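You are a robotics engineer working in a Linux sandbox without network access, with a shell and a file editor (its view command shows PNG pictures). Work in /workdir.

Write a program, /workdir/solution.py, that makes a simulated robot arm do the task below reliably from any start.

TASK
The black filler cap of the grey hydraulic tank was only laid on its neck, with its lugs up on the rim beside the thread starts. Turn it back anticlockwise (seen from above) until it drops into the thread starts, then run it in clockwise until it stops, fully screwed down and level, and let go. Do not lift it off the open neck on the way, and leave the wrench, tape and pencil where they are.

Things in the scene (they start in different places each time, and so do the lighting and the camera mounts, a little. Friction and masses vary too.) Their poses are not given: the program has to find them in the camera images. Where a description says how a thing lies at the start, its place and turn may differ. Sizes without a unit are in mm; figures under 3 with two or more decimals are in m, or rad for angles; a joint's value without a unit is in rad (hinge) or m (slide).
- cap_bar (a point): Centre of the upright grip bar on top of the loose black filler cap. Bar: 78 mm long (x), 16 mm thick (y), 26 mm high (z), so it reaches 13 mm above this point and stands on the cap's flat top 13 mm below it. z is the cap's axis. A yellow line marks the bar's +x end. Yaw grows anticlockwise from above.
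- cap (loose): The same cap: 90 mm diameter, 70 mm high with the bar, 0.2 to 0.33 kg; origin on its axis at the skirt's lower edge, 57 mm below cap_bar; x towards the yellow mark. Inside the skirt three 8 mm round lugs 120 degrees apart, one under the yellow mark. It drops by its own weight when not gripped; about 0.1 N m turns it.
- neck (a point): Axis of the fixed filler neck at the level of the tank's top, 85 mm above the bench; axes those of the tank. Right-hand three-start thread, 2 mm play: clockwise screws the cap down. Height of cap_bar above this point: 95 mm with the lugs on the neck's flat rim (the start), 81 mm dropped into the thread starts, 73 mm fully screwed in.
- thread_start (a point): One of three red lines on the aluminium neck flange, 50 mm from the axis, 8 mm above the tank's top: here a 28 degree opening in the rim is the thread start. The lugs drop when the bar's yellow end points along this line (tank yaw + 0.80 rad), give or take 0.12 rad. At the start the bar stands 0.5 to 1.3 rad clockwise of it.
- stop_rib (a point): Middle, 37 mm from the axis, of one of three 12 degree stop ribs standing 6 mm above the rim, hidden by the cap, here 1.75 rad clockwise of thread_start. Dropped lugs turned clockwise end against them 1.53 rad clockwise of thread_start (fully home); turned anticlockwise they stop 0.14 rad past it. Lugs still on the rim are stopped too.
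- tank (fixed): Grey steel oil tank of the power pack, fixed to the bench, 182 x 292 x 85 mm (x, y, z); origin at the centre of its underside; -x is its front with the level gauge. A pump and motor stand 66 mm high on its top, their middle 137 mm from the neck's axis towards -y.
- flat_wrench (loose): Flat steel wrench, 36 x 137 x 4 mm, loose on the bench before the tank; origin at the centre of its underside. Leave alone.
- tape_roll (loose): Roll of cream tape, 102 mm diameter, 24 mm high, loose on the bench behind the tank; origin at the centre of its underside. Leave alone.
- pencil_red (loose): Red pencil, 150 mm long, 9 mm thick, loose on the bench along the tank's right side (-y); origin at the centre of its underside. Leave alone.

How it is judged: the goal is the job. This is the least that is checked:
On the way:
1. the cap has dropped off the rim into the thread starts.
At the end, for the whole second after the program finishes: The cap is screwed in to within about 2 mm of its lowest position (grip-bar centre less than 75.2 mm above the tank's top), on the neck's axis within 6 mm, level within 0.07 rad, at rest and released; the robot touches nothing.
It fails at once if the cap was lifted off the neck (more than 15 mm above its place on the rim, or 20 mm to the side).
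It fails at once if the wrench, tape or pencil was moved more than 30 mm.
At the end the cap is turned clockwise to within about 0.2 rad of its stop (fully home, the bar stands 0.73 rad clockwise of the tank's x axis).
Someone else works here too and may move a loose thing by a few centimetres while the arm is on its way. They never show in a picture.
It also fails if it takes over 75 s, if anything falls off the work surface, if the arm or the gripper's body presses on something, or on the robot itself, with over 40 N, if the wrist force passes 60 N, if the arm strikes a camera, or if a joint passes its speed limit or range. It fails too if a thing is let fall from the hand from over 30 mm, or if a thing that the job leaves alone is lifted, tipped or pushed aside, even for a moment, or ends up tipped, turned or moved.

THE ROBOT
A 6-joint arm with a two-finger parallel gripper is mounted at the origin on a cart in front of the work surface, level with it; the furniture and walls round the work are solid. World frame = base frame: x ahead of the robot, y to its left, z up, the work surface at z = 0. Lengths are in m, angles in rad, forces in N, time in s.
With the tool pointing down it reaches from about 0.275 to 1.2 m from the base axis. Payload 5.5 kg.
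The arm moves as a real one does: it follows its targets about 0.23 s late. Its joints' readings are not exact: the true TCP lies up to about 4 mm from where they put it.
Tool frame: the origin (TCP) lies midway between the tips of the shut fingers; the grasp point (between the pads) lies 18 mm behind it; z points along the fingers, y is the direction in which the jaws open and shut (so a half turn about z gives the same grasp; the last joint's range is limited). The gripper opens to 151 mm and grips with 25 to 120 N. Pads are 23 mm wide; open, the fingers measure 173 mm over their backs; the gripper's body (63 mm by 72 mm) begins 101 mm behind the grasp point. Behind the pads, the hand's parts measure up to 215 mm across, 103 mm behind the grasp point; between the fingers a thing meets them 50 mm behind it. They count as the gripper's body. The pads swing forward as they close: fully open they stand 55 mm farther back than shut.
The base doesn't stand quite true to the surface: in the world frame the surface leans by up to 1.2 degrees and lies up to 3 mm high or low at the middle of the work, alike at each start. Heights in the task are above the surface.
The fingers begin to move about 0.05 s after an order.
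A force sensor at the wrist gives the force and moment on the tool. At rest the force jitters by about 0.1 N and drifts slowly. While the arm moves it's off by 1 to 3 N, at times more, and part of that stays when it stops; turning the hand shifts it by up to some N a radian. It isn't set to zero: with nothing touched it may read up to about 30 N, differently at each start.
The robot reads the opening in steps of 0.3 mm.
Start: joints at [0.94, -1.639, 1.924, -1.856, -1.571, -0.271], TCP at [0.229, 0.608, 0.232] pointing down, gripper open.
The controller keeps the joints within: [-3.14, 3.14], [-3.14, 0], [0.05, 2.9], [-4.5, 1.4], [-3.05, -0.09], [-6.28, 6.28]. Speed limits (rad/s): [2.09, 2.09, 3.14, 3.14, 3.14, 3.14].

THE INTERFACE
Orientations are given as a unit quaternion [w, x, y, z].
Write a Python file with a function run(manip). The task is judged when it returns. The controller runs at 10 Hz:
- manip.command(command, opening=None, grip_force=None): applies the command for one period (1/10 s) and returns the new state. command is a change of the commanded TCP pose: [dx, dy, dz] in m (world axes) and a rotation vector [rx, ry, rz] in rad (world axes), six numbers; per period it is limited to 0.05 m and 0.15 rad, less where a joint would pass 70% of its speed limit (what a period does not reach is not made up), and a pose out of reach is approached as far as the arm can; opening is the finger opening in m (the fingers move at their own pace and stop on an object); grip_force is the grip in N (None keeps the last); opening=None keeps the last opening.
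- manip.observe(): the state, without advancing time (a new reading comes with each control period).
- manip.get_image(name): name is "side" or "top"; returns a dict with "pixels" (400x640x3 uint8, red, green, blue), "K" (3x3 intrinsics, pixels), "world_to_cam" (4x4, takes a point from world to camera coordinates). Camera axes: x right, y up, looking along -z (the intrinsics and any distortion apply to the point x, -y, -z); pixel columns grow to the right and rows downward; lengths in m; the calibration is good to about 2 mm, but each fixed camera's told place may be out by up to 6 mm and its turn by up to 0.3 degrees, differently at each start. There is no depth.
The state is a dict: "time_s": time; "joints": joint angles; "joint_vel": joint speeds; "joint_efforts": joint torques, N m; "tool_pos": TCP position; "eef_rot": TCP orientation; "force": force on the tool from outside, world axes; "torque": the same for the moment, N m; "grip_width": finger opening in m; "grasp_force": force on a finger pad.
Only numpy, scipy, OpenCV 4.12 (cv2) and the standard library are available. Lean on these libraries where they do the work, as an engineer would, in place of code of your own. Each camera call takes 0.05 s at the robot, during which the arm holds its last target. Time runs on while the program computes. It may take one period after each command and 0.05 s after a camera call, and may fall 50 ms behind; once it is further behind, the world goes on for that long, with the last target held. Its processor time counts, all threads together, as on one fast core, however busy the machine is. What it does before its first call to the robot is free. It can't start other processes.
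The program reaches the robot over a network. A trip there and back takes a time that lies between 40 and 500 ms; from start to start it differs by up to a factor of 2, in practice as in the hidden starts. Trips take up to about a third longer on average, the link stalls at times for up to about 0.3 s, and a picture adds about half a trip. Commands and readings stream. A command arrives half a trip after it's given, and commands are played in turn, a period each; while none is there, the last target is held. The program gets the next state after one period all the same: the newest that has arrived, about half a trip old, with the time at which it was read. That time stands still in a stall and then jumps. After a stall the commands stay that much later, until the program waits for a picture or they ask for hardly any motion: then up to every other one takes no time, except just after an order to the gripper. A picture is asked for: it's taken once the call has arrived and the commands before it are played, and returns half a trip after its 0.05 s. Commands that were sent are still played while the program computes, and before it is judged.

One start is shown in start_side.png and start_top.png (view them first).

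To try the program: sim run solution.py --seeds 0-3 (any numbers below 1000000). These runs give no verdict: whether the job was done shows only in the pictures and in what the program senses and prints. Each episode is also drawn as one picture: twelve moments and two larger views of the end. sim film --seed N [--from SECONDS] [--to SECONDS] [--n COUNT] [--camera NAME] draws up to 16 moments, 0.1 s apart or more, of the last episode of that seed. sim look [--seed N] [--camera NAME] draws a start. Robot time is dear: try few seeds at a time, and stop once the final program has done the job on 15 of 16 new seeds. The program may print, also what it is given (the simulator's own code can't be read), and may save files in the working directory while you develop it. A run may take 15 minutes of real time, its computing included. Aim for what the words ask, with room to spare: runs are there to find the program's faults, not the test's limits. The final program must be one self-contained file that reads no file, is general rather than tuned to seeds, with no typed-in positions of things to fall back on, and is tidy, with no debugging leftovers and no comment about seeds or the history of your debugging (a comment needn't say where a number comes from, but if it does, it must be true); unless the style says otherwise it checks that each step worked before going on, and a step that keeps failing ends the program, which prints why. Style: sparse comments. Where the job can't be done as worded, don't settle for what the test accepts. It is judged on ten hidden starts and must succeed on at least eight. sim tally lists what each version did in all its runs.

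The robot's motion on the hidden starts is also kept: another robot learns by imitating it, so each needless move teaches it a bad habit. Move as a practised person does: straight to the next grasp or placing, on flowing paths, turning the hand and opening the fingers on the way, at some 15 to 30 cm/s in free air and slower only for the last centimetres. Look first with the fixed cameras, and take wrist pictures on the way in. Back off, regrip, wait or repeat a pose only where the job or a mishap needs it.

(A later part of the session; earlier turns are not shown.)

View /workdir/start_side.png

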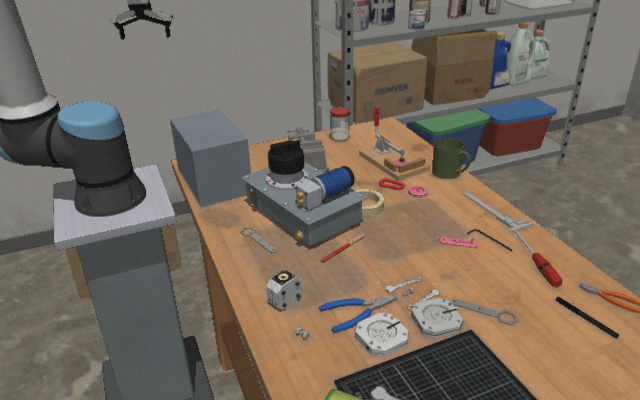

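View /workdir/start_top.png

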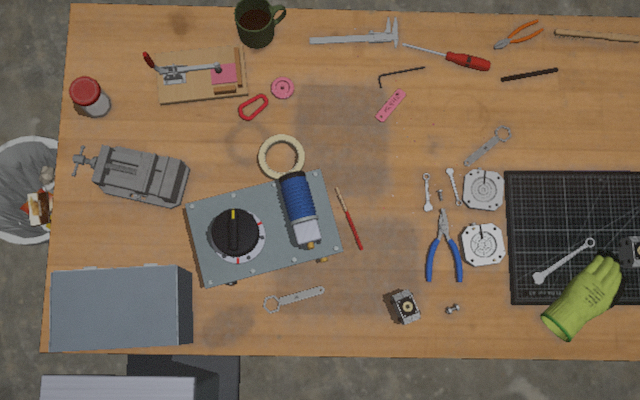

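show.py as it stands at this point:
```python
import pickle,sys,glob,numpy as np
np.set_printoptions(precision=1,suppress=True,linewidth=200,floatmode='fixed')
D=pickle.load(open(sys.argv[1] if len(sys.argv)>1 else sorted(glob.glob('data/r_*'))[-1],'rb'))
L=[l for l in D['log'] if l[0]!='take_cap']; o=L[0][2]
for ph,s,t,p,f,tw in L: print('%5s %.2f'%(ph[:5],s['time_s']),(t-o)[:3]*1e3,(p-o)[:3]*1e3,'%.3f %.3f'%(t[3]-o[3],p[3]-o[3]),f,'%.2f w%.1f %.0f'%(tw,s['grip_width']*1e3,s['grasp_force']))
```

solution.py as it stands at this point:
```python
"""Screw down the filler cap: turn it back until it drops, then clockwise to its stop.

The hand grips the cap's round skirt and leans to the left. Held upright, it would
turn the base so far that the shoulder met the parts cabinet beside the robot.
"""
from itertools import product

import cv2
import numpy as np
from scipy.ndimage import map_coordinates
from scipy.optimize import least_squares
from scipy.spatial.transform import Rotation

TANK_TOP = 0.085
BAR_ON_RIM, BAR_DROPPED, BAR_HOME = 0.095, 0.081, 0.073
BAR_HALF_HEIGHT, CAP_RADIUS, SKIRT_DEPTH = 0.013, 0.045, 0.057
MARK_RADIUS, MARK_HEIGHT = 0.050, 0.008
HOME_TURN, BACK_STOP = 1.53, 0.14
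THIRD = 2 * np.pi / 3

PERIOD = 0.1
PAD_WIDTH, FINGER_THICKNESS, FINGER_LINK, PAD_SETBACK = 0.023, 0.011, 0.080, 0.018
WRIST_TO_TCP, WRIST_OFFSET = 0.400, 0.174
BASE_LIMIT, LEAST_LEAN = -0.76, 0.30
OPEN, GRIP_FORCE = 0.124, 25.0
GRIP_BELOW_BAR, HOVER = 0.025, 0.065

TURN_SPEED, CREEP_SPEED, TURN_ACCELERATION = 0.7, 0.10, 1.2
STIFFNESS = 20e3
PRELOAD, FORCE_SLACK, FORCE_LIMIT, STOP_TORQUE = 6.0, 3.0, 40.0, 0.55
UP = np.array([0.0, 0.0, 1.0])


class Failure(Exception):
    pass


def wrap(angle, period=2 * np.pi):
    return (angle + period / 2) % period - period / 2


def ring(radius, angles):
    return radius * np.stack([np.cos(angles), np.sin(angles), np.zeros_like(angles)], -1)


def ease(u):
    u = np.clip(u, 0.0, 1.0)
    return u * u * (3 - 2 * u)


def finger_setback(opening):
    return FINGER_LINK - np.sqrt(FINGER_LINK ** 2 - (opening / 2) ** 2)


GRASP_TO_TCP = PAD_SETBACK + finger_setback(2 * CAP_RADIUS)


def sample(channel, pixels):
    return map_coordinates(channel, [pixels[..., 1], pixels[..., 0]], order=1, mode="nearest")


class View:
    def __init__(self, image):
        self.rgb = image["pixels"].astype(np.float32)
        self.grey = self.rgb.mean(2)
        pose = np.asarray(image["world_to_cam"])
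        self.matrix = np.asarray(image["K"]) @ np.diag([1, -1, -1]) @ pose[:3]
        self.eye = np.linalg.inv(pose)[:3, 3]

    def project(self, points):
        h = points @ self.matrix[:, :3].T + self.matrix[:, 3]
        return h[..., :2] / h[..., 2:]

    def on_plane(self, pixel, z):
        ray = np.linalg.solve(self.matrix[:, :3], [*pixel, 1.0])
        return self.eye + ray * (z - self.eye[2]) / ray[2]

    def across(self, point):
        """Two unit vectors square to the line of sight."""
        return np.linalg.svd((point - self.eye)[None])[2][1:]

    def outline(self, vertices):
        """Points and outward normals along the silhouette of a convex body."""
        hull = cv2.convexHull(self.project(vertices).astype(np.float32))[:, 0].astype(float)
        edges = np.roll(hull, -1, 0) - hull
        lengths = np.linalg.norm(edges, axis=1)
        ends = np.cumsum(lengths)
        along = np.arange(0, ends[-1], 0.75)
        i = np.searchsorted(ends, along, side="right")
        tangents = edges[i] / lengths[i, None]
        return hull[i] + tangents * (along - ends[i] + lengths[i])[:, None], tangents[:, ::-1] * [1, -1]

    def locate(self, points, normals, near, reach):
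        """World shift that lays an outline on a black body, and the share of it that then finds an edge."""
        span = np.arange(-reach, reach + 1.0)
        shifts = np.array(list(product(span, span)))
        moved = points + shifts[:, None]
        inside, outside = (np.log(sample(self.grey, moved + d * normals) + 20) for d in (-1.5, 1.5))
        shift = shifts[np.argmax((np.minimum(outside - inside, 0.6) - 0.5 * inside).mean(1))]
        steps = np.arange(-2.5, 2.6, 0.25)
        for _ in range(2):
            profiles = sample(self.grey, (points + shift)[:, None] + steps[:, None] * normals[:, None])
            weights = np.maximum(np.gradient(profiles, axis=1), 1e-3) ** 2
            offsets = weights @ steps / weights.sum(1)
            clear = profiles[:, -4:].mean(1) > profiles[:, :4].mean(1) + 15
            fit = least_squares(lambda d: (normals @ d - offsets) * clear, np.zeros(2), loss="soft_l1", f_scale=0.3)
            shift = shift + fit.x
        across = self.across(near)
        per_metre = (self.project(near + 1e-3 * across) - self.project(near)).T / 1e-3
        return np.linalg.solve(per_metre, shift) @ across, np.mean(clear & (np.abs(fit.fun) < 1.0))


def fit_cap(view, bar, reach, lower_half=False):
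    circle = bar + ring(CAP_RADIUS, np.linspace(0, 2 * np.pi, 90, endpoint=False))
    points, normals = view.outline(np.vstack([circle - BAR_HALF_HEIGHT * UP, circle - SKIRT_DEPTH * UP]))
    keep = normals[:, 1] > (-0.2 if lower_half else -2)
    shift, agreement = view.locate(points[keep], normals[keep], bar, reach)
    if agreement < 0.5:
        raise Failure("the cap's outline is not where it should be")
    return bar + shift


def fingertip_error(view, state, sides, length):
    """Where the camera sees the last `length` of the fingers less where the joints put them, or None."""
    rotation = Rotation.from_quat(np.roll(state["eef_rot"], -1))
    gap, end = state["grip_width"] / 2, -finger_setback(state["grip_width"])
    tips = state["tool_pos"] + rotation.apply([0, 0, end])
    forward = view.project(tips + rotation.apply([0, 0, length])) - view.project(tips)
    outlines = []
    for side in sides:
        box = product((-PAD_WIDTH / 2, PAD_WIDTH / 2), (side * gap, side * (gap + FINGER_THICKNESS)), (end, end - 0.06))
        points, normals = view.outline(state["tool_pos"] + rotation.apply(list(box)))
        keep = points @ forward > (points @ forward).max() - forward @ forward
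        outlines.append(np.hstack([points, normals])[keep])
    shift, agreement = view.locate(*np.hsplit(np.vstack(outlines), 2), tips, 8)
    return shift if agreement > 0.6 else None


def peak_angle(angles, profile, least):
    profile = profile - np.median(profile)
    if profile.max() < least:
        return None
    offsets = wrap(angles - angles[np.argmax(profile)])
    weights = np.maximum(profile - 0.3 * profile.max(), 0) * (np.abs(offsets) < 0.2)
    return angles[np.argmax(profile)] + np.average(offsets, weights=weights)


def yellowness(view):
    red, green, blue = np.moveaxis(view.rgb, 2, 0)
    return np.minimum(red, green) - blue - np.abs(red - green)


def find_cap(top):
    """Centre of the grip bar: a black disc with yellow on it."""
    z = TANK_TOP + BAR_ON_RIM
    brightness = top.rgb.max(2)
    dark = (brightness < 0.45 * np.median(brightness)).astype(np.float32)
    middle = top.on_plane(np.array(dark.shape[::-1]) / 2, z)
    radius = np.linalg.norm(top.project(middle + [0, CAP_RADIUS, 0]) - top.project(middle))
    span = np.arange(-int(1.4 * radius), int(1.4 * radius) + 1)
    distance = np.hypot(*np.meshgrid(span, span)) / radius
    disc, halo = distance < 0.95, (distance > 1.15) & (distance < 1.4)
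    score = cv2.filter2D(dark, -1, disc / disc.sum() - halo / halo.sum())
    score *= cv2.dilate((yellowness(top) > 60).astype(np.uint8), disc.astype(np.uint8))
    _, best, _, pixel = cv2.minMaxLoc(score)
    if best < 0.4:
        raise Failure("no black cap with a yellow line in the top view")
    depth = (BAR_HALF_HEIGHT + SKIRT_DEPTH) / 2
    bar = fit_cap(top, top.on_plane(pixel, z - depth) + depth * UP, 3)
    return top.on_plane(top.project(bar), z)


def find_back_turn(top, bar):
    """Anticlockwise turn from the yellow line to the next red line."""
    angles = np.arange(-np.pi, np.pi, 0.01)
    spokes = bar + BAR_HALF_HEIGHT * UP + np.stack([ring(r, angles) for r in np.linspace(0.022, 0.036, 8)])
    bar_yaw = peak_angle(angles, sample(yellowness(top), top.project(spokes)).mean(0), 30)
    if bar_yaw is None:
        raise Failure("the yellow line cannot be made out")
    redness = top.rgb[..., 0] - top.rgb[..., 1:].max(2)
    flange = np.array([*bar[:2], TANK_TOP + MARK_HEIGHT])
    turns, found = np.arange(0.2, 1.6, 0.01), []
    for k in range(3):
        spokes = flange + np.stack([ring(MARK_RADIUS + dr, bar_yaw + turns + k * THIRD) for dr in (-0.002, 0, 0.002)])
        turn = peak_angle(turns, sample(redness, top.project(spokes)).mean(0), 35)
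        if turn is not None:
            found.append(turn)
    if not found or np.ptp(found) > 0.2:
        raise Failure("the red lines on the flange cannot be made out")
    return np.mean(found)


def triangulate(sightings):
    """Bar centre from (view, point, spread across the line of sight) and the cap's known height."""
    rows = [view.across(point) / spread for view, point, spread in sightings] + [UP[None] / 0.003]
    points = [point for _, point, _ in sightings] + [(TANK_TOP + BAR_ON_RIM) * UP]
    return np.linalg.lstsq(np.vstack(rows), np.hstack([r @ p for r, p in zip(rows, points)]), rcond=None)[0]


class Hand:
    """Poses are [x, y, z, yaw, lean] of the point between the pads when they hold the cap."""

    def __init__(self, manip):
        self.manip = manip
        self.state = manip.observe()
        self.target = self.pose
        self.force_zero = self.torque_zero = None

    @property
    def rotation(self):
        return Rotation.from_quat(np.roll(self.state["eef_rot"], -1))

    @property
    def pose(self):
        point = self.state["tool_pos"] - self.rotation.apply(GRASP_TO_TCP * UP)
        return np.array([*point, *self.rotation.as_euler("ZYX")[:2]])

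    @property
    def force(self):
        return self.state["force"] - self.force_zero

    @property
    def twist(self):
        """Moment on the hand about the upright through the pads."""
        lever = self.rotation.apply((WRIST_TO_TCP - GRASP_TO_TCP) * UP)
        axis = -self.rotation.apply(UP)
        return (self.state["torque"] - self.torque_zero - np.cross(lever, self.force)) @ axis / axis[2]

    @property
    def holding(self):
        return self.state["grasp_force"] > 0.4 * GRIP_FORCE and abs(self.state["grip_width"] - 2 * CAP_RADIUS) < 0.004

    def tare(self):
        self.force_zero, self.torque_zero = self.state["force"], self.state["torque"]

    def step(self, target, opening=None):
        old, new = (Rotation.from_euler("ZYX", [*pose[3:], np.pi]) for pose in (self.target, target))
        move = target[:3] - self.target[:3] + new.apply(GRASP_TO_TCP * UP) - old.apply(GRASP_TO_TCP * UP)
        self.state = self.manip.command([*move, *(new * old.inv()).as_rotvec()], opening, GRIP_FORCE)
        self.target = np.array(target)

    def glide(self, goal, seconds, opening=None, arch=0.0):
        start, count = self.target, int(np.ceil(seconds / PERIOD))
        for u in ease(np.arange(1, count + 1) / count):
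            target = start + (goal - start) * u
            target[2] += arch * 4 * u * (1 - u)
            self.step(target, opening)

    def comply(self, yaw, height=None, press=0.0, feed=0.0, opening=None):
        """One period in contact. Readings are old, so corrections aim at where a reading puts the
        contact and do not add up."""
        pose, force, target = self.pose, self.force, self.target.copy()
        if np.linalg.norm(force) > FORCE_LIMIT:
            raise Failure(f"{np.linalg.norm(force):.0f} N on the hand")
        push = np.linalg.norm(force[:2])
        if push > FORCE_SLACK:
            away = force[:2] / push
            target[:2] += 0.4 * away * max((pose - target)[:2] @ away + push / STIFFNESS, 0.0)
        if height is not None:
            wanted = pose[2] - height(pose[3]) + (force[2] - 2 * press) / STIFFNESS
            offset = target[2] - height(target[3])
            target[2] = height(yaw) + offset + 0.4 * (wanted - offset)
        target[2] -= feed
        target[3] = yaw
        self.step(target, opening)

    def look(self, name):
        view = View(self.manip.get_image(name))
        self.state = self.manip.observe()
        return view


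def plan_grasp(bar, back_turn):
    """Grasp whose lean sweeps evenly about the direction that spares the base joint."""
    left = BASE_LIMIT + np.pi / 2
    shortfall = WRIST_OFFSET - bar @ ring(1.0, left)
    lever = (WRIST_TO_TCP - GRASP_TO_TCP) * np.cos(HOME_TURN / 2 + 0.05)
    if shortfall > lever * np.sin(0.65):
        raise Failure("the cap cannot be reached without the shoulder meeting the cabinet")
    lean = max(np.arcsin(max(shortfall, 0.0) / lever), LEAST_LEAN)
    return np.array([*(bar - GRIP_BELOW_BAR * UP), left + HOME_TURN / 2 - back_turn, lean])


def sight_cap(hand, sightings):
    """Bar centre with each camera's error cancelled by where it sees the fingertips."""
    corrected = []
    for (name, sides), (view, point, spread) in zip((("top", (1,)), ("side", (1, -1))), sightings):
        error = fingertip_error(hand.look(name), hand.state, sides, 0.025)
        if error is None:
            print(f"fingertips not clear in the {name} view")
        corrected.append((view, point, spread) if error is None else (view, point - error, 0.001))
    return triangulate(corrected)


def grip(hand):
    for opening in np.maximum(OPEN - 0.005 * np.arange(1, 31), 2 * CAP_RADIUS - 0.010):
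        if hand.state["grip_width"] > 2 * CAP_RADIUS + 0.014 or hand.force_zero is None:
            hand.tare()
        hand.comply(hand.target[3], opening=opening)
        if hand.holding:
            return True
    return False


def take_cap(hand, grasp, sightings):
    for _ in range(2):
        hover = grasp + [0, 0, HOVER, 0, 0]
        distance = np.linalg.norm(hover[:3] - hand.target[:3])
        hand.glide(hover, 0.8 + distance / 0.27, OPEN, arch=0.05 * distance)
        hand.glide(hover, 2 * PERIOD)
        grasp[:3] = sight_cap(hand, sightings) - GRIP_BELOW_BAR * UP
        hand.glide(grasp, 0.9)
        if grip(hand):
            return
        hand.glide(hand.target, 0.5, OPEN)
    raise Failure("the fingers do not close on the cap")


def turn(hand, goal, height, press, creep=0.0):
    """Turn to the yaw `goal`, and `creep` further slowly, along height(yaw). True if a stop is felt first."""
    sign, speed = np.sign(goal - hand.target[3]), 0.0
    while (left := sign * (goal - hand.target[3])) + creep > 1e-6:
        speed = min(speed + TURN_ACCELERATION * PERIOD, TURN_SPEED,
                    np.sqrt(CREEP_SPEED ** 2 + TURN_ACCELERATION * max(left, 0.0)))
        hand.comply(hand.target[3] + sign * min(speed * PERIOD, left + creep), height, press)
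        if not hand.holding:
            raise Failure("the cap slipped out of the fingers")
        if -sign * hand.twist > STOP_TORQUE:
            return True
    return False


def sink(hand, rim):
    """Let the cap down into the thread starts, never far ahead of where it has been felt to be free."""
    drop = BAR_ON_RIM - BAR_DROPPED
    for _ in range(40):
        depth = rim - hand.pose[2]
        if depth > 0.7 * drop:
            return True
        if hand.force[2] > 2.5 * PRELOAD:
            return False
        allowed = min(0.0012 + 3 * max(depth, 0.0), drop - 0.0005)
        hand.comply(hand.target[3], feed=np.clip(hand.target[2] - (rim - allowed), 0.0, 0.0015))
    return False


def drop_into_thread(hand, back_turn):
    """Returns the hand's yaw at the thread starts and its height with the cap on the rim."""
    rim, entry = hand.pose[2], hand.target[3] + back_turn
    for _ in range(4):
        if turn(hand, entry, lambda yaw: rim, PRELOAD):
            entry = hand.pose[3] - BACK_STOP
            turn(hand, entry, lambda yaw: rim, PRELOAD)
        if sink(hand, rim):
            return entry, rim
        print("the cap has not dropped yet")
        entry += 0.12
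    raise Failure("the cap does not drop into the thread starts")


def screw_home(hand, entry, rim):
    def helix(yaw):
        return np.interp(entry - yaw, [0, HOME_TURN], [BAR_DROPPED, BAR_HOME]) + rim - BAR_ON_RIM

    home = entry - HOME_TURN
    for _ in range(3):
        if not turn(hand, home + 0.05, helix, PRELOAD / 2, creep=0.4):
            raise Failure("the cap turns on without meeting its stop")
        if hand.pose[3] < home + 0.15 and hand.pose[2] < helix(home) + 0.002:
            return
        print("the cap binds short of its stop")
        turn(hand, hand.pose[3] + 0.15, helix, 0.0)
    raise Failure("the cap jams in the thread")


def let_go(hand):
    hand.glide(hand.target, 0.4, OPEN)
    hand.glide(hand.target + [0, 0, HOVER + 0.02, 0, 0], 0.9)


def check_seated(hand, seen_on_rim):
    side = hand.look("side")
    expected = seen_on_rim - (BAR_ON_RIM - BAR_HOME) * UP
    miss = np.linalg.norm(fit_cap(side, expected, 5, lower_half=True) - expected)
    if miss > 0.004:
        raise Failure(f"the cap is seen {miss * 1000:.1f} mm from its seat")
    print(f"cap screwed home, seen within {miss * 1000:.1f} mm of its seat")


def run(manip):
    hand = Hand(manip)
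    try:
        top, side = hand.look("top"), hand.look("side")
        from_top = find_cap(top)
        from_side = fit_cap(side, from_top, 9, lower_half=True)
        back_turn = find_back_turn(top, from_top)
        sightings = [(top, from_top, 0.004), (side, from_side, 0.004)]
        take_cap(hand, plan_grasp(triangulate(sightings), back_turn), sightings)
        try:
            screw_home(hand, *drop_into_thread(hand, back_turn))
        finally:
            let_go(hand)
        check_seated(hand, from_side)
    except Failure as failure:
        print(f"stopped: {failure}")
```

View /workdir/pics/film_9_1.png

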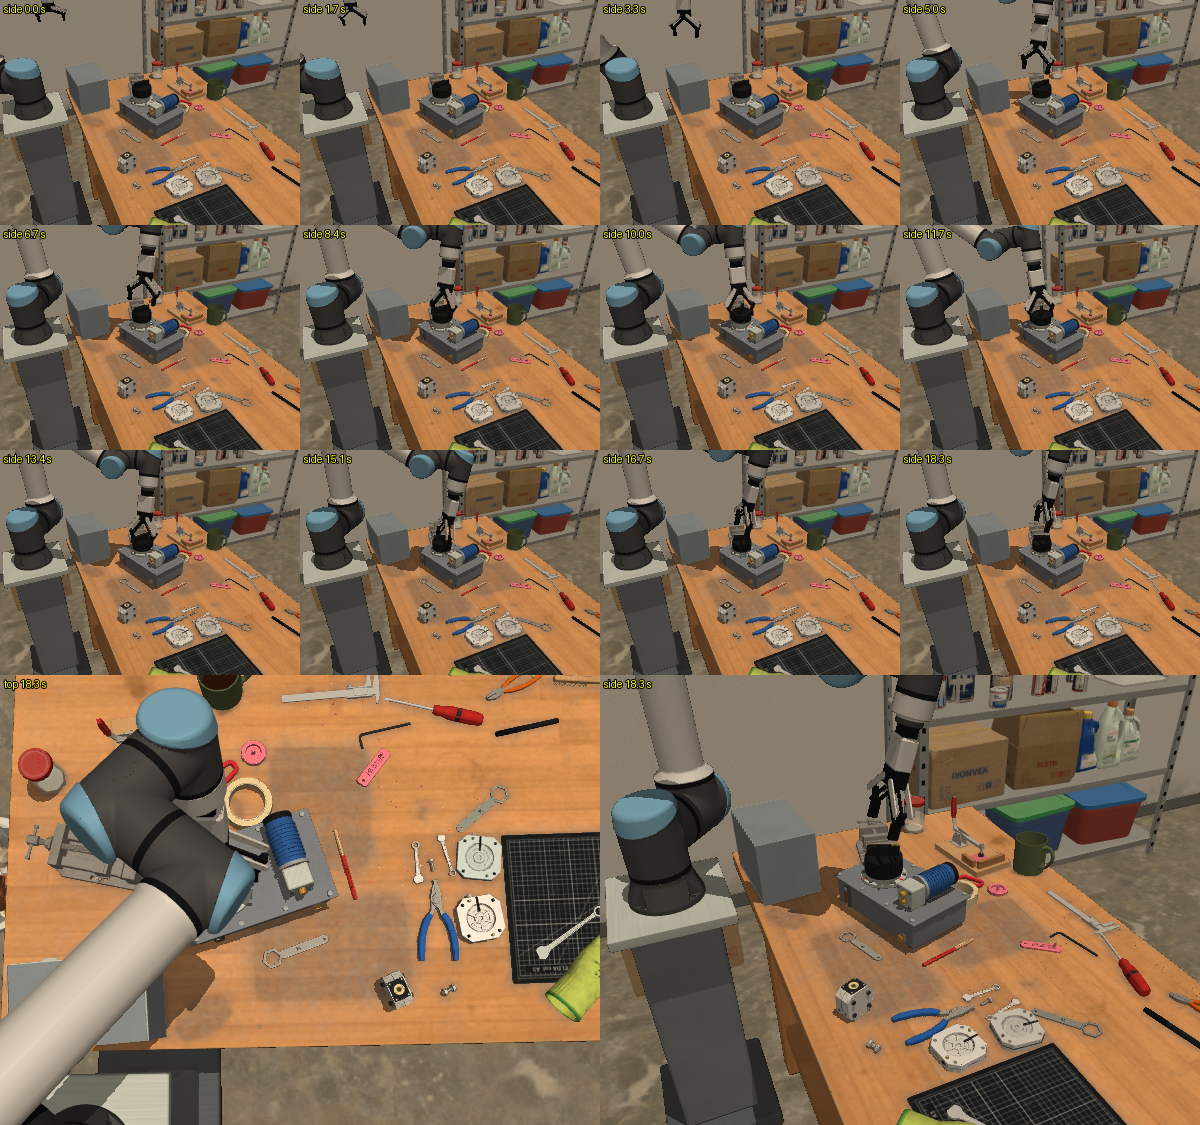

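```bash
cd /workdir; cat > v8.py <<'E'
import pickle,sys,glob,numpy as np
from scipy.spatial.transform import Rotation as R
for f in sys.argv[1:] or sorted(glob.glob('data/r_*'))[-1:]:
  D=pickle.load(open(f,'rb')); T0=D['im'][0][2]['torque']; print(T0)
  r0=R.from_quat(np.roll(D['im'][0][2]['eef_rot'],-1))
  for ph,s,t,p,fo,tw in D['log'][::4]:
    r=R.from_quat(np.roll(s['eef_rot'],-1)); u=-r.apply([0,0,1.])
    print(ph[:5],'%.2f old %.2f world %.2f sensor %.2f'%(p[3],tw,(s['torque']-T0)@u/u[2],(s['torque']@u-T0[2])/u[2]),(s['force']-D['im'][0][2]['force']).round(1))
E
python3 v8.py
```

```text
[-0.08072567  0.02480511 -0.08910507]
take_ 1.21 old 0.00 world 0.00 sensor 0.00 [ 0.  -0.1  0. ]
take_ 1.21 old 0.00 world 0.00 sensor 0.00 [ 0.   0.6 -0.1]
take_ 1.19 old 0.00 world 0.00 sensor 0.00 [-1.   1.2 -0.1]
take_ 1.15 old 0.00 world -0.00 sensor -0.00 [-1.1  0.7  0.2]
take_ 1.10 old 0.00 world -0.01 sensor -0.01 [-0.3 -0.5  0.1]
take_ 1.01 old 0.00 world -0.01 sensor -0.01 [-0.9  1.   0.6]
take_ 0.93 old 0.00 world -0.03 sensor -0.03 [ 0.7  0.6 -0.9]
take_ 0.84 old 0.00 world -0.02 sensor -0.03 [-1.3  0.3 -1.1]
take_ 0.76 old 0.00 world -0.02 sensor -0.03 [-0.7  0.4  0.2]
take_ 0.69 old 0.00 world -0.03 sensor -0.04 [-0.1  0.1  0.1]
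take_ 0.63 old 0.00 world -0.03 sensor -0.04 [-0.   0.1  0.1]
take_ 0.60 old 0.00 world -0.03 sensor -0.04 [-0.2 -0.3 -0.6]
take_ 0.59 old 0.00 world -0.04 sensor -0.05 [-0.6 -0.1  0.1]
take_ 0.59 old 0.00 world -0.03 sensor -0.04 [-0.2  0.   0.3]
grip 0.59 old 0.02 world -0.03 sensor -0.04 [-0.6 -1.  -0.3]
grip 0.59 old -0.01 world -0.04 sensor -0.06 [-0.5 -0.3  0.3]
turn 0.59 old 0.10 world 0.06 sensor 0.05 [ 0.3 -1.   5.1]
turn 0.59 old 0.03 world -0.01 sensor -0.02 [1.1 0.5 5.1]
turn 0.73 old 0.07 world -0.01 sensor -0.02 [0.3 0.4 4. ]
turn 0.97 old 0.13 world -0.02 sensor -0.02 [0.8 1.3 3.5]
turn 1.26 old 0.18 world -0.05 sensor -0.04 [1.5 0.7 3.5]
sink 1.47 old 0.26 world -0.00 sensor 0.01 [ 1.1  1.  -2.7]
sink 1.57 old 0.26 world -0.02 sensor -0.01 [ 2.2  1.  -2.4]
sink 1.58 old 0.29 world 0.01 sensor 0.02 [ 1.5  1.3 -2.4]
sink 1.58 old 0.28 world -0.01 sensor 0.01 [ 1.2  1.2 -2.3]
turn 1.58 old 0.29 world 0.01 sensor 0.02 [ 1.1  0.9 -2.5]
turn 1.54 old 0.28 world 0.00 sensor 0.01 [ 0.7  1.1 -2.4]
turn 1.31 old 0.34 world 0.10 sensor 0.11 [-0.7 -0.2  9.6]
turn 1.03 old 0.29 world 0.12 sensor 0.12 [1.1 0.1 6.9]
turn 0.77 old 0.13 world 0.04 sensor 0.03 [0.1 0.5 1.8]
turn 0.49 old 0.01 world -0.01 sensor -0.02 [-0.7 -0.3 -0.5]
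turn 0.25 old -0.05 world 0.00 sensor -0.01 [-1.8  2.5  1.5]
turn 0.12 old -0.06 world 0.03 sensor 0.01 [-2.6  5.   2.2]
turn 0.06 old -0.05 world 0.05 sensor 0.03 [-1.3  1.8  2.3]
let_g 0.02 old 1.26 world 1.37 sensor 1.35 [-3.5 10.7  7.2]
let_g -0.01 old -0.14 world -0.02 sensor -0.04 [-1.7 -0.2  0.5]
let_g -0.02 old -0.15 world -0.02 sensor -0.05 [-2.1 -0.5 -0.7]
let_g -0.02 old -0.15 world -0.03 sensor -0.05 [-2.1 -0.2 -0.1]
```

```bash
cd /workdir; python3 - <<'E'
s=open('solution.py').read()
def rep(a,b):
    global s
    assert s.count(a)==1,a
    s=s.replace(a,b)
rep('''        self.force_zero = self.torque_zero = None
''','''        self.force_zero, self.torque_zero = self.state["force"], self.state["torque"]
''')
rep('''        """Moment on the hand about the upright through the pads."""
        lever = self.rotation.apply((WRIST_TO_TCP - GRASP_TO_TCP) * UP)
        axis = -self.rotation.apply(UP)
        return (self.state["torque"] - self.torque_zero - np.cross(lever, self.force)) @ axis / axis[2]
''','''        """The cap's moment on the hand, read along the tool axis, where weight and pushes have no lever."""
        axis = self.rotation.apply(UP)
        return (self.state["torque"] - self.torque_zero) @ axis / axis[2]
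''')
rep('''    def tare(self):
        self.force_zero, self.torque_zero = self.state["force"], self.state["torque"]

''','')
rep(''' + 0.014 or hand.force_zero is None:
            hand.tare()
''',''' + 0.014:
            hand.force_zero = hand.state["force"]
''')
rep('''            target[2] = height(yaw) + offset + 0.4 * (wanted - offset)
''','''            helps = (wanted > offset) == (force[2] > press)
            target[2] = height(yaw) + offset + 0.4 * (wanted - offset) * helps
''')
rep("[0, HOME_TURN], [BAR","[FLAT_ENTRY, HOME_TURN], [BAR")
rep("HOME_TURN, BACK_STOP = 1.53, 0.14","HOME_TURN, FLAT_ENTRY, BACK_STOP = 1.53, 0.22, 0.14")
rep("hand.glide(hand.target, 0.4, OPEN)","hand.glide(hand.target, 0.3, RELEASED)")
rep("OPEN, GRIP_FORCE = 0.124, 25.0","OPEN, RELEASED, GRIP_FORCE = 0.124, 0.112, 25.0")
open('solution.py','w').write(s)
E
cat solution.py tail.py > dbg.py; sim run dbg.py --seeds 0,2,3,5 || sim run dbg.py --seeds 2-5
```

```text
seed 0: ran (18.08 s, 0.07 s of it while the program computed)
  peaks (forces smoothed over 0.04 s; joint_speed as a share of its limit): {'wrist_N': 10.34, 'joint_speed': 0.35}
  printed:
    bar [ 497.0 -342.4  179.5] [array([-0.6,  3.1]), array([ 2.4, -2.5])]
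    tip err [5.0 0.5 0.9]
    tip err [-1.5 -0.2 -1.6]
    bar [ 494.8 -343.4  180.4] [array([-0.0,  0.1]), array([0.1, 0.0])]
    cap screwed home, seen within 0.8 mm of its seat
    data/r_1799223036008059970.pkl lean 0.32 q1min -0.762 back 0.706 home 1.517 dz 21.9 Fxy 4.0 Fz -2.4..7.1 twist_end 0.57 shift [-0.5  0.5]
seed 2: ran (17.37 s, 0.06 s of it while the program computed)
  peaks (forces smoothed over 0.04 s; joint_speed as a share of its limit): {'wrist_N': 12.71, 'joint_speed': 0.31}
  printed:
    bar [ 601.5 -267.2  181.5] [array([-2.3,  1.5]), array([3.1, 1.9])]
    tip err [5.8 4.2 2.1]
    tip err [1.0 2.3 5.4]
    bar [ 596.5 -273.5  181.6] [array([-0.3,  0.4]), array([ 0.5, -0.0])]
    cap screwed home, seen within 0.7 mm of its seat
    data/r_1799223037307752199.pkl lean 0.30 q1min -0.599 back 1.247 home 1.521 dz 21.9 Fxy 8.9 Fz -3.1..8.1 twist_end 0.85 shift [-0.7  1.1]
seed 3: ran (17.72 s, 0.07 s of it while the program computed)
  peaks (forces smoothed over 0.04 s; joint_speed as a share of its limit): {'wrist_N': 19.32, 'joint_speed': 0.35}
  printed:
    bar [ 495.1 -331.2  179.7] [array([ 0.7, -0.9]), array([-1.3, -0.2])]
    tip err [ 1.2 -1.8  0.1]
    tip err [ 3.4 -3.3 -3.6]
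    bar [ 492.5 -328.9  182.5] [array([-0.2, -0.0]), array([0.1, 0.3])]
    cap screwed home, seen within 0.1 mm of its seat
    data/r_1799223037877467537.pkl lean 0.30 q1min -0.752 back 1.134 home 1.495 dz 21.6 Fxy 12.4 Fz -2.6..14.8 twist_end 0.95 shift [-0.6  1.5]
seed 5: ran (18.77 s, 0.07 s of it while the program computed)
  peaks (forces smoothed over 0.04 s; joint_speed as a share of its limit): {'wrist_N': 14.56, 'joint_speed': 0.36}
  printed:
    bar [ 462.6 -313.1  181.2] [array([-1.5,  0.7]), array([2.0, 1.9])]
    tip err [-0.1  1.6  0.1]
    tip err [-1.2  2.0  3.1]
    bar [ 462.8 -316.0  181.4] [array([-0.3,  0.6]), array([ 0.6, -0.1])]
    cap screwed home, seen within 2.1 mm of its seat
    data/r_1799223037810301219.pkl lean 0.33 q1min -0.761 back 1.259 home 1.516 dz 21.9 Fxy 5.5 Fz -2.7..5.8 twist_end 0.61 shift [-0.1  0.7]
seed 0 drawn, picture: /workdir/pics/film_13_0.png
seed 2 drawn, picture: /workdir/pics/film_13_2.png
seed 3 drawn, picture: /workdir/pics/film_13_3.png
seed 5 drawn, picture: /workdir/pics/film_13_5.png
4 run
```

```bash
cd /workdir; cat > v9.py <<'E'
import pickle,glob,sys
from solution import *
rec=[]
ol=View.locate
def loc(self,p,n,near,reach):
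    r=ol(self,p,n,near,reach); rec.append((self,p+self.project(near+r[0])-self.project(near),r[1])); return r
View.locate=loc
R=[]
for f in sorted(glob.glob('data/r_*'))[-int(sys.argv[1]):]:
    I=pickle.load(open(f,'rb'))['im']; V=[View(i[1]) for i in I]
    bt=find_cap(V[0]); bs=fit_cap(V[1],bt,9,True); a0=[r[2] for r in rec[-2:]]; bk=find_back_turn(V[0],bt)
    ang=np.arange(-np.pi,np.pi,.01); sp=bt+.013*UP+np.stack([ring(r,ang) for r in np.linspace(.022,.036,8)]); y=peak_angle(ang,sample(yellowness(V[0]),V[0].project(sp)).mean(0),30)
    rec.clear(); fingertip_error(V[2],I[2][2],(1,),.025); fingertip_error(V[3],I[3][2],(1,-1),.025); e=fit_cap(V[-1],bs-.022*UP,5,True)
    print(f,np.round(a0+[r[2] for r in rec],2),((e-bs+.022*UP)*1e3).round(1))
    col=[]
    for k,(w,p,_) in enumerate(rec):
        u=p.mean(0).astype(int)-[32,32+8*(k==2)]; im=cv2.resize(w.rgb[u[1]:u[1]+64,u[0]:u[0]+64,::-1],None,fx=6,fy=6,interpolation=cv2.INTER_CUBIC).clip(0,255); im=(255*(im/255)**.7).astype(np.uint8)
        for q in p: cv2.circle(im,tuple(((q-u+.5)*6).astype(int).tolist()),1,(0,255,0),-1)
        if k==2:
            for r in (-.039,.03): cv2.circle(im,tuple(((w.project(e+.013*UP+ring(r,np.array(y+bk-1.53)))-u+.5)*6).astype(int).tolist()),3,(0,0,255),-1)
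        col.append(im)
    R.append(np.vstack(col))
if len(R)>5:
    n=(len(R)+1)//2; R+= [0*R[0]]*(2*n-len(R)); im=np.vstack([np.hstack(R[:n]),np.hstack(R[n:])]); im=cv2.resize(im,None,fx=.65,fy=.65,interpolation=cv2.INTER_AREA)
else: im=np.hstack(R)
cv2.imwrite('t.png',im)
E
python3 v9.py 5; python3 show.py data/r_1799223037877467537.pkl | sed -n 8,90p
```

View /workdir/t.png

```text
data/r_1799222964077837471.pkl [0.99 0.99 1.   0.97 0.95] [ 0.2 -0.2 -0.3]
data/r_1799223036008059970.pkl [0.97 1.   1.   0.99 0.95] [-0.7  0.2 -0.2]
data/r_1799223037307752199.pkl [1.   0.99 1.   1.   0.98] [-0.5 -0.  -0.5]
data/r_1799223037810301219.pkl [0.96 1.   1.   0.96 0.98] [-0.2 -0.9 -1.8]
data/r_1799223037877467537.pkl [0.98 1.   1.   0.96 0.95] [-0.1  0.  -0. ]
 grip 7.45 [0.0 0.0 0.0] [-0.0  0.0  0.1] 0.000 0.000 [-0.4  0.9 -0.1] -0.01 w94.3 0
 grip 7.58 [0.0 0.0 0.0] [-0.1  0.3  0.0] 0.000 0.000 [-5.4 19.1 27.2] 0.48 w90.4 21
 turn 7.68 [-0.1  0.5  0.3] [-0.1  0.5  0.3] 0.012 0.001 [-4.5 11.5 14.8] 0.26 w90.1 25
 turn 7.78 [-0.2  0.7  0.4] [-0.1  0.5  0.3] 0.036 0.001 [-4.1 11.2 14.5] 0.25 w90.1 25
 turn 7.88 [-0.3  0.9  0.4] [-0.1  0.5  0.3] 0.072 0.001 [-4.0 10.8 14.4] 0.20 w90.1 25
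 turn 7.98 [-0.3  0.9  0.4] [-0.1  0.6  0.4] 0.120 0.006 [-2.0  9.1 11.0] -0.02 w90.1 26
 turn 8.08 [-0.3  1.0  0.4] [0.0 0.7 0.5] 0.180 0.018 [-0.3  6.3  7.9] -0.01 w90.1 27
 turn 8.17 [-0.3  1.0  0.4] [-0.0  0.7  0.5] 0.250 0.036 [0.1 4.1 5.7] -0.04 w90.1 28
 turn 8.28 [-0.3  1.0  0.3] [-0.0  0.7  0.6] 0.320 0.071 [0.2 2.8 4.5] -0.03 w90.1 28
 turn 8.38 [-0.3  1.0  0.3] [-0.0  0.7  0.6] 0.390 0.120 [0.5 0.4 4.1] -0.01 w90.1 29
 turn 8.48 [-0.3  1.0  0.3] [-0.0  0.7  0.6] 0.460 0.176 [1.2 0.6 3.1] -0.01 w90.1 29
 turn 8.57 [-0.3  1.0  0.2] [-0.0  0.8  0.5] 0.530 0.233 [1.6 0.7 3.1] -0.01 w90.1 29
 turn 8.68 [-0.3  1.0  0.2] [-0.0  0.8  0.5] 0.600 0.306 [1.2 1.0 3.1] -0.01 w90.1 29
 turn 8.78 [-0.3  1.0  0.1] [-0.0  0.8  0.4] 0.670 0.374 [0.5 1.4 3.0] 0.00 w90.1 29
 turn 8.88 [-0.3  1.0  0.1] [-0.0  0.8  0.4] 0.740 0.444 [0.9 0.5 2.6] -0.00 w90.1 29
 turn 8.98 [-0.3  1.0  0.0] [-0.1  0.8  0.4] 0.810 0.513 [2.0 0.6 2.5] -0.02 w90.1 29
 turn 9.08 [-0.3  1.0 -0.0] [-0.0  0.9  0.3] 0.873 0.583 [1.3 2.4 2.7] -0.01 w90.1 29
 turn 9.18 [-0.3  1.0 -0.1] [-0.0  0.9  0.3] 0.930 0.653 [1.2 1.5 3.3] -0.01 w90.1 29
 turn 9.28 [-0.3  1.0 -0.1] [-0.1  0.9  0.2] 0.980 0.723 [0.5 1.8 3.8] -0.02 w90.1 29
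 turn 9.38 [-0.3  1.0 -0.1] [-0.1  0.9  0.2] 1.025 0.790 [-0.0  1.5  3.2] -0.03 w90.1 29
 turn 9.48 [-0.3  1.0 -0.2] [-0.0  0.8  0.2] 1.062 0.853 [0.4 1.0 4.1] -0.02 w90.1 29
 turn 9.57 [-0.3  1.0 -0.2] [-0.1  0.8  0.2] 1.093 0.906 [0.0 0.2 2.7] -0.01 w90.1 29
 turn 9.68 [-0.3  1.0 -0.2] [-0.1  0.9  0.0] 1.118 0.958 [ 2.6 -1.3 -1.4] -0.10 w90.1 30
 turn 9.78 [-0.3  1.0 -0.4] [-0.0  0.9 -0.0] 1.135 1.004 [ 3.9 -0.6 -1.7] -0.12 w90.1 31
 sink 9.88 [-0.1  1.0 -1.3] [ 0.1  0.9 -0.0] 1.135 1.047 [ 4.9 -0.8 -1.8] -0.13 w90.1 31
 sink 9.97 [ 0.0  0.9 -1.3] [0.1 0.9 0.0] 1.135 1.074 [ 5.1 -1.1 -2.6] -0.13 w90.1 31
 sink 10.07 [ 0.2  0.9 -1.3] [0.1 0.9 0.0] 1.135 1.103 [ 5.5 -0.7 -2.0] -0.15 w90.1 31
 sink 10.18 [ 0.3  0.9 -1.3] [ 0.2  0.8 -0.3] 1.135 1.120 [ 4.5 -0.6 -1.1] -0.13 w90.1 31
 sink 10.28 [ 0.3  0.9 -2.2] [ 0.3  0.8 -0.7] 1.135 1.127 [ 4.1 -0.6 -1.1] -0.12 w90.1 31
 sink 10.38 [ 0.4  0.9 -3.3] [ 0.3  0.9 -1.0] 1.135 1.132 [ 2.8 -0.2 -1.2] -0.09 w90.1 31
 sink 10.48 [ 0.4  0.9 -4.2] [ 0.4  0.9 -1.2] 1.135 1.133 [ 1.9  0.0 -1.4] -0.08 w90.1 31
 sink 10.58 [ 0.4  0.9 -4.7] [ 0.4  0.9 -1.6] 1.135 1.134 [ 1.8  0.4 -1.4] -0.05 w90.1 31
 sink 10.67 [ 0.4  0.9 -6.0] [ 0.4  0.9 -2.2] 1.135 1.134 [ 1.2  0.3 -1.7] -0.04 w90.1 31
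 sink 10.78 [ 0.4  0.9 -7.5] [ 0.4  1.0 -3.1] 1.135 1.135 [ 0.9  0.6 -1.8] -0.03 w90.1 31
 sink 10.88 [ 0.4  0.9 -9.0] [ 0.4  1.0 -3.9] 1.135 1.135 [ 1.0  0.5 -1.7] -0.04 w90.1 31
 sink 10.98 [  0.4   0.9 -10.5] [ 0.4  1.0 -4.8] 1.135 1.135 [ 1.0  0.5 -1.6] -0.03 w90.1 31
 sink 11.08 [  0.4   0.9 -12.0] [ 0.4  1.0 -6.0] 1.135 1.135 [ 0.9  0.9 -2.0] -0.03 w90.1 31
 sink 11.17 [  0.4   0.9 -13.5] [ 0.4  1.0 -7.1] 1.135 1.135 [ 0.8  0.6 -1.8] -0.03 w90.1 31
 sink 11.28 [  0.4   0.9 -13.5] [ 0.4  1.0 -8.7] 1.135 1.135 [ 0.6  0.7 -1.9] -0.02 w90.1 31
 sink 11.38 [  0.4   0.9 -13.5] [  0.4   1.0 -10.1] 1.135 1.135 [ 0.8  0.9 -1.6] -0.03 w90.1 31
 turn 11.48 [  0.4   0.9 -13.5] [  0.4   1.0 -11.7] 1.123 1.135 [ 0.2  0.6 -2.0] -0.03 w90.1 31
 turn 11.57 [  0.4   0.9 -13.5] [  0.4   1.0 -12.6] 1.099 1.135 [ 0.5  0.7 -1.7] -0.02 w90.1 31
 turn 11.68 [  0.4   0.9 -13.5] [  0.4   1.0 -13.2] 1.063 1.134 [ 0.6  0.7 -1.9] -0.02 w90.1 31
 turn 11.75 [  0.4   0.9 -13.5] [  0.4   1.0 -13.3] 1.015 1.132 [ 0.1  0.8 -1.1] 0.00 w90.1 31
 turn 11.88 [  0.4   0.9 -13.6] [  0.4   1.0 -13.5] 0.955 1.117 [-0.3  1.2  0.2] -0.01 w90.1 31
 turn 11.97 [  0.4   0.9 -13.8] [  0.3   0.9 -13.5] 0.885 1.099 [-0.9  1.3 -0.1] -0.00 w90.1 31
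 turn 12.08 [  0.4   0.9 -14.3] [  0.3   0.9 -13.5] 0.815 1.060 [-1.1  1.1  0.5] -0.00 w90.1 31
 turn 12.18 [  0.4   0.9 -14.8] [  0.4   0.9 -13.5] 0.745 1.015 [-1.3  0.5  1.2] 0.02 w90.1 31
 turn 12.28 [  0.4   0.9 -15.2] [  0.4   0.8 -13.6] 0.675 0.959 [-1.5  0.7  2.9] 0.03 w90.1 31
 turn 12.36 [  0.4   0.9 -15.7] [  0.5   0.7 -13.7] 0.605 0.912 [-0.8  0.4  3.6] 0.08 w90.1 31
 turn 12.48 [  0.4   0.9 -16.1] [  0.5   0.7 -14.1] 0.535 0.829 [-0.4  0.2  2.8] 0.06 w90.1 31
 turn 12.57 [  0.4   0.9 -16.5] [  0.5   0.7 -14.5] 0.465 0.766 [-0.5  0.4  2.7] 0.06 w90.1 31
 turn 12.67 [  0.4   0.9 -16.9] [  0.5   0.6 -14.8] 0.395 0.702 [-0.5  0.7  3.9] 0.06 w90.1 31
 turn 12.78 [  0.4   0.9 -17.3] [  0.6   0.7 -15.3] 0.325 0.621 [-0.6  0.3  3.5] 0.07 w90.1 31
 turn 12.87 [  0.4   0.9 -17.7] [  0.6   0.6 -15.7] 0.255 0.563 [-1.0  0.1  3.8] 0.09 w90.1 31
 turn 12.96 [  0.4   0.9 -18.1] [  0.6   0.6 -16.1] 0.185 0.499 [0.2 0.4 3.7] 0.07 w90.1 31
 turn 13.07 [  0.4   0.9 -18.5] [  0.6   0.6 -16.6] 0.115 0.417 [-0.5 -0.4  3.9] 0.07 w90.1 31
 turn 13.17 [  0.4   0.9 -19.0] [  0.6   0.6 -16.9] 0.045 0.353 [-0.4  0.5  3.1] 0.06 w90.1 31
 turn 13.26 [  0.4   0.9 -19.4] [  0.5   0.7 -17.4] -0.024 0.289 [-2.7  0.6  3.7] 0.10 w90.1 31
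 turn 13.38 [  0.4   0.9 -19.8] [  0.4   0.8 -17.9] -0.087 0.202 [-3.7  1.3  7.0] 0.18 w90.1 31
 turn 13.48 [  0.3   0.9 -20.1] [  0.2   0.9 -18.4] -0.144 0.132 [-3.9  3.5  7.1] 0.22 w90.1 31
 turn 13.57 [  0.2   1.0 -20.4] [  0.2   1.0 -18.8] -0.194 0.068 [-5.0  4.3  5.9] 0.19 w90.1 31
 turn 13.68 [  0.1   1.1 -20.6] [  0.1   1.0 -19.3] -0.238 0.001 [-6.5  5.1  8.5] 0.27 w90.1 31
 turn 13.78 [ -0.0   1.2 -20.8] [ -0.0   1.2 -19.7] -0.275 -0.062 [-6.0  5.8  9.5] 0.27 w90.1 31
 turn 13.88 [ -0.1   1.3 -21.0] [ -0.1   1.3 -20.0] -0.306 -0.120 [-6.7  5.3  8.7] 0.27 w90.1 31
 turn 13.98 [ -0.2   1.4 -21.2] [ -0.2   1.4 -20.4] -0.330 -0.176 [-6.8  6.9  8.5] 0.25 w90.1 31
 turn 14.07 [ -0.4   1.5 -21.3] [ -0.3   1.5 -20.6] -0.347 -0.214 [-6.4  6.8  8.0] 0.22 w90.1 31
 turn 14.18 [ -0.5   1.6 -21.3] [ -0.3   1.6 -20.8] -0.357 -0.260 [-4.0  5.9  6.0] 0.17 w90.1 31
 turn 14.28 [ -0.5   1.7 -21.4] [ -0.4   1.6 -21.0] -0.367 -0.292 [-3.3  5.2  5.4] 0.16 w90.1 31
 turn 14.38 [ -0.6   1.8 -21.4] [ -0.5   1.7 -21.1] -0.377 -0.317 [-3.6  4.6  5.6] 0.16 w90.1 31
 turn 14.48 [ -0.6   1.8 -21.5] [ -0.6   1.8 -21.2] -0.387 -0.336 [-3.0  4.0  4.2] 0.16 w90.1 31
 turn 14.57 [ -0.7   1.9 -21.6] [ -0.7   1.8 -21.3] -0.397 -0.348 [-3.3  3.8  4.8] 0.40 w90.1 31
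 turn 14.67 [ -0.7   2.0 -21.6] [ -0.7   2.0 -21.4] -0.407 -0.360 [-3.3  5.8  6.1] 0.95 w90.1 31
let_g 14.78 [ -0.7   2.0 -21.6] [ -0.8   2.4 -21.5] -0.407 -0.373 [-3.6  9.6  8.2] 1.47 w90.1 31
let_g 14.88 [ -0.7   2.0 -21.6] [ -0.9   2.7 -21.6] -0.407 -0.382 [-4.1 11.4  9.7] 2.20 w90.1 30
let_g 14.93 [ -0.7   2.0 -21.6] [ -1.0   2.8 -21.6] -0.407 -0.387 [-5.0 11.1 10.1] 2.58 w90.1 30
let_g 14.93 [ -0.7   2.0 -18.6] [ -1.0   2.8 -21.6] -0.407 -0.387 [-5.0 11.1 10.1] 2.58 w90.1 30
let_g 15.18 [ -0.7   2.0 -10.8] [ -0.7   1.9 -21.5] -0.407 -0.404 [-0.2  0.1  0.1] 0.01 w112.1 0
let_g 15.26 [-0.7  2.0  0.5] [ -0.7   1.9 -21.6] -0.407 -0.405 [-0.3 -0.1 -0.1] 0.01 w112.1 0
let_g 15.36 [-0.7  2.0 13.9] [ -0.7   2.0 -21.6] -0.407 -0.406 [-0.3 -0.0  0.1] 0.01 w112.1 0
let_g 15.47 [-0.7  2.0 28.0] [ -0.8   2.0 -21.1] -0.407 -0.406 [-0.3  0.2 -0.3] 0.00 w112.1 0
let_g 15.58 [-0.7  2.0 41.4] [ -0.8   2.0 -18.6] -0.407 -0.407 [-0.3  0.5 -1.0] 0.01 w112.1 0
let_g 15.67 [-0.7  2.0 52.7] [ -0.8   2.1 -14.2] -0.407 -0.407 [ 0.7  0.6 -0.4] 0.00 w112.1 0
```

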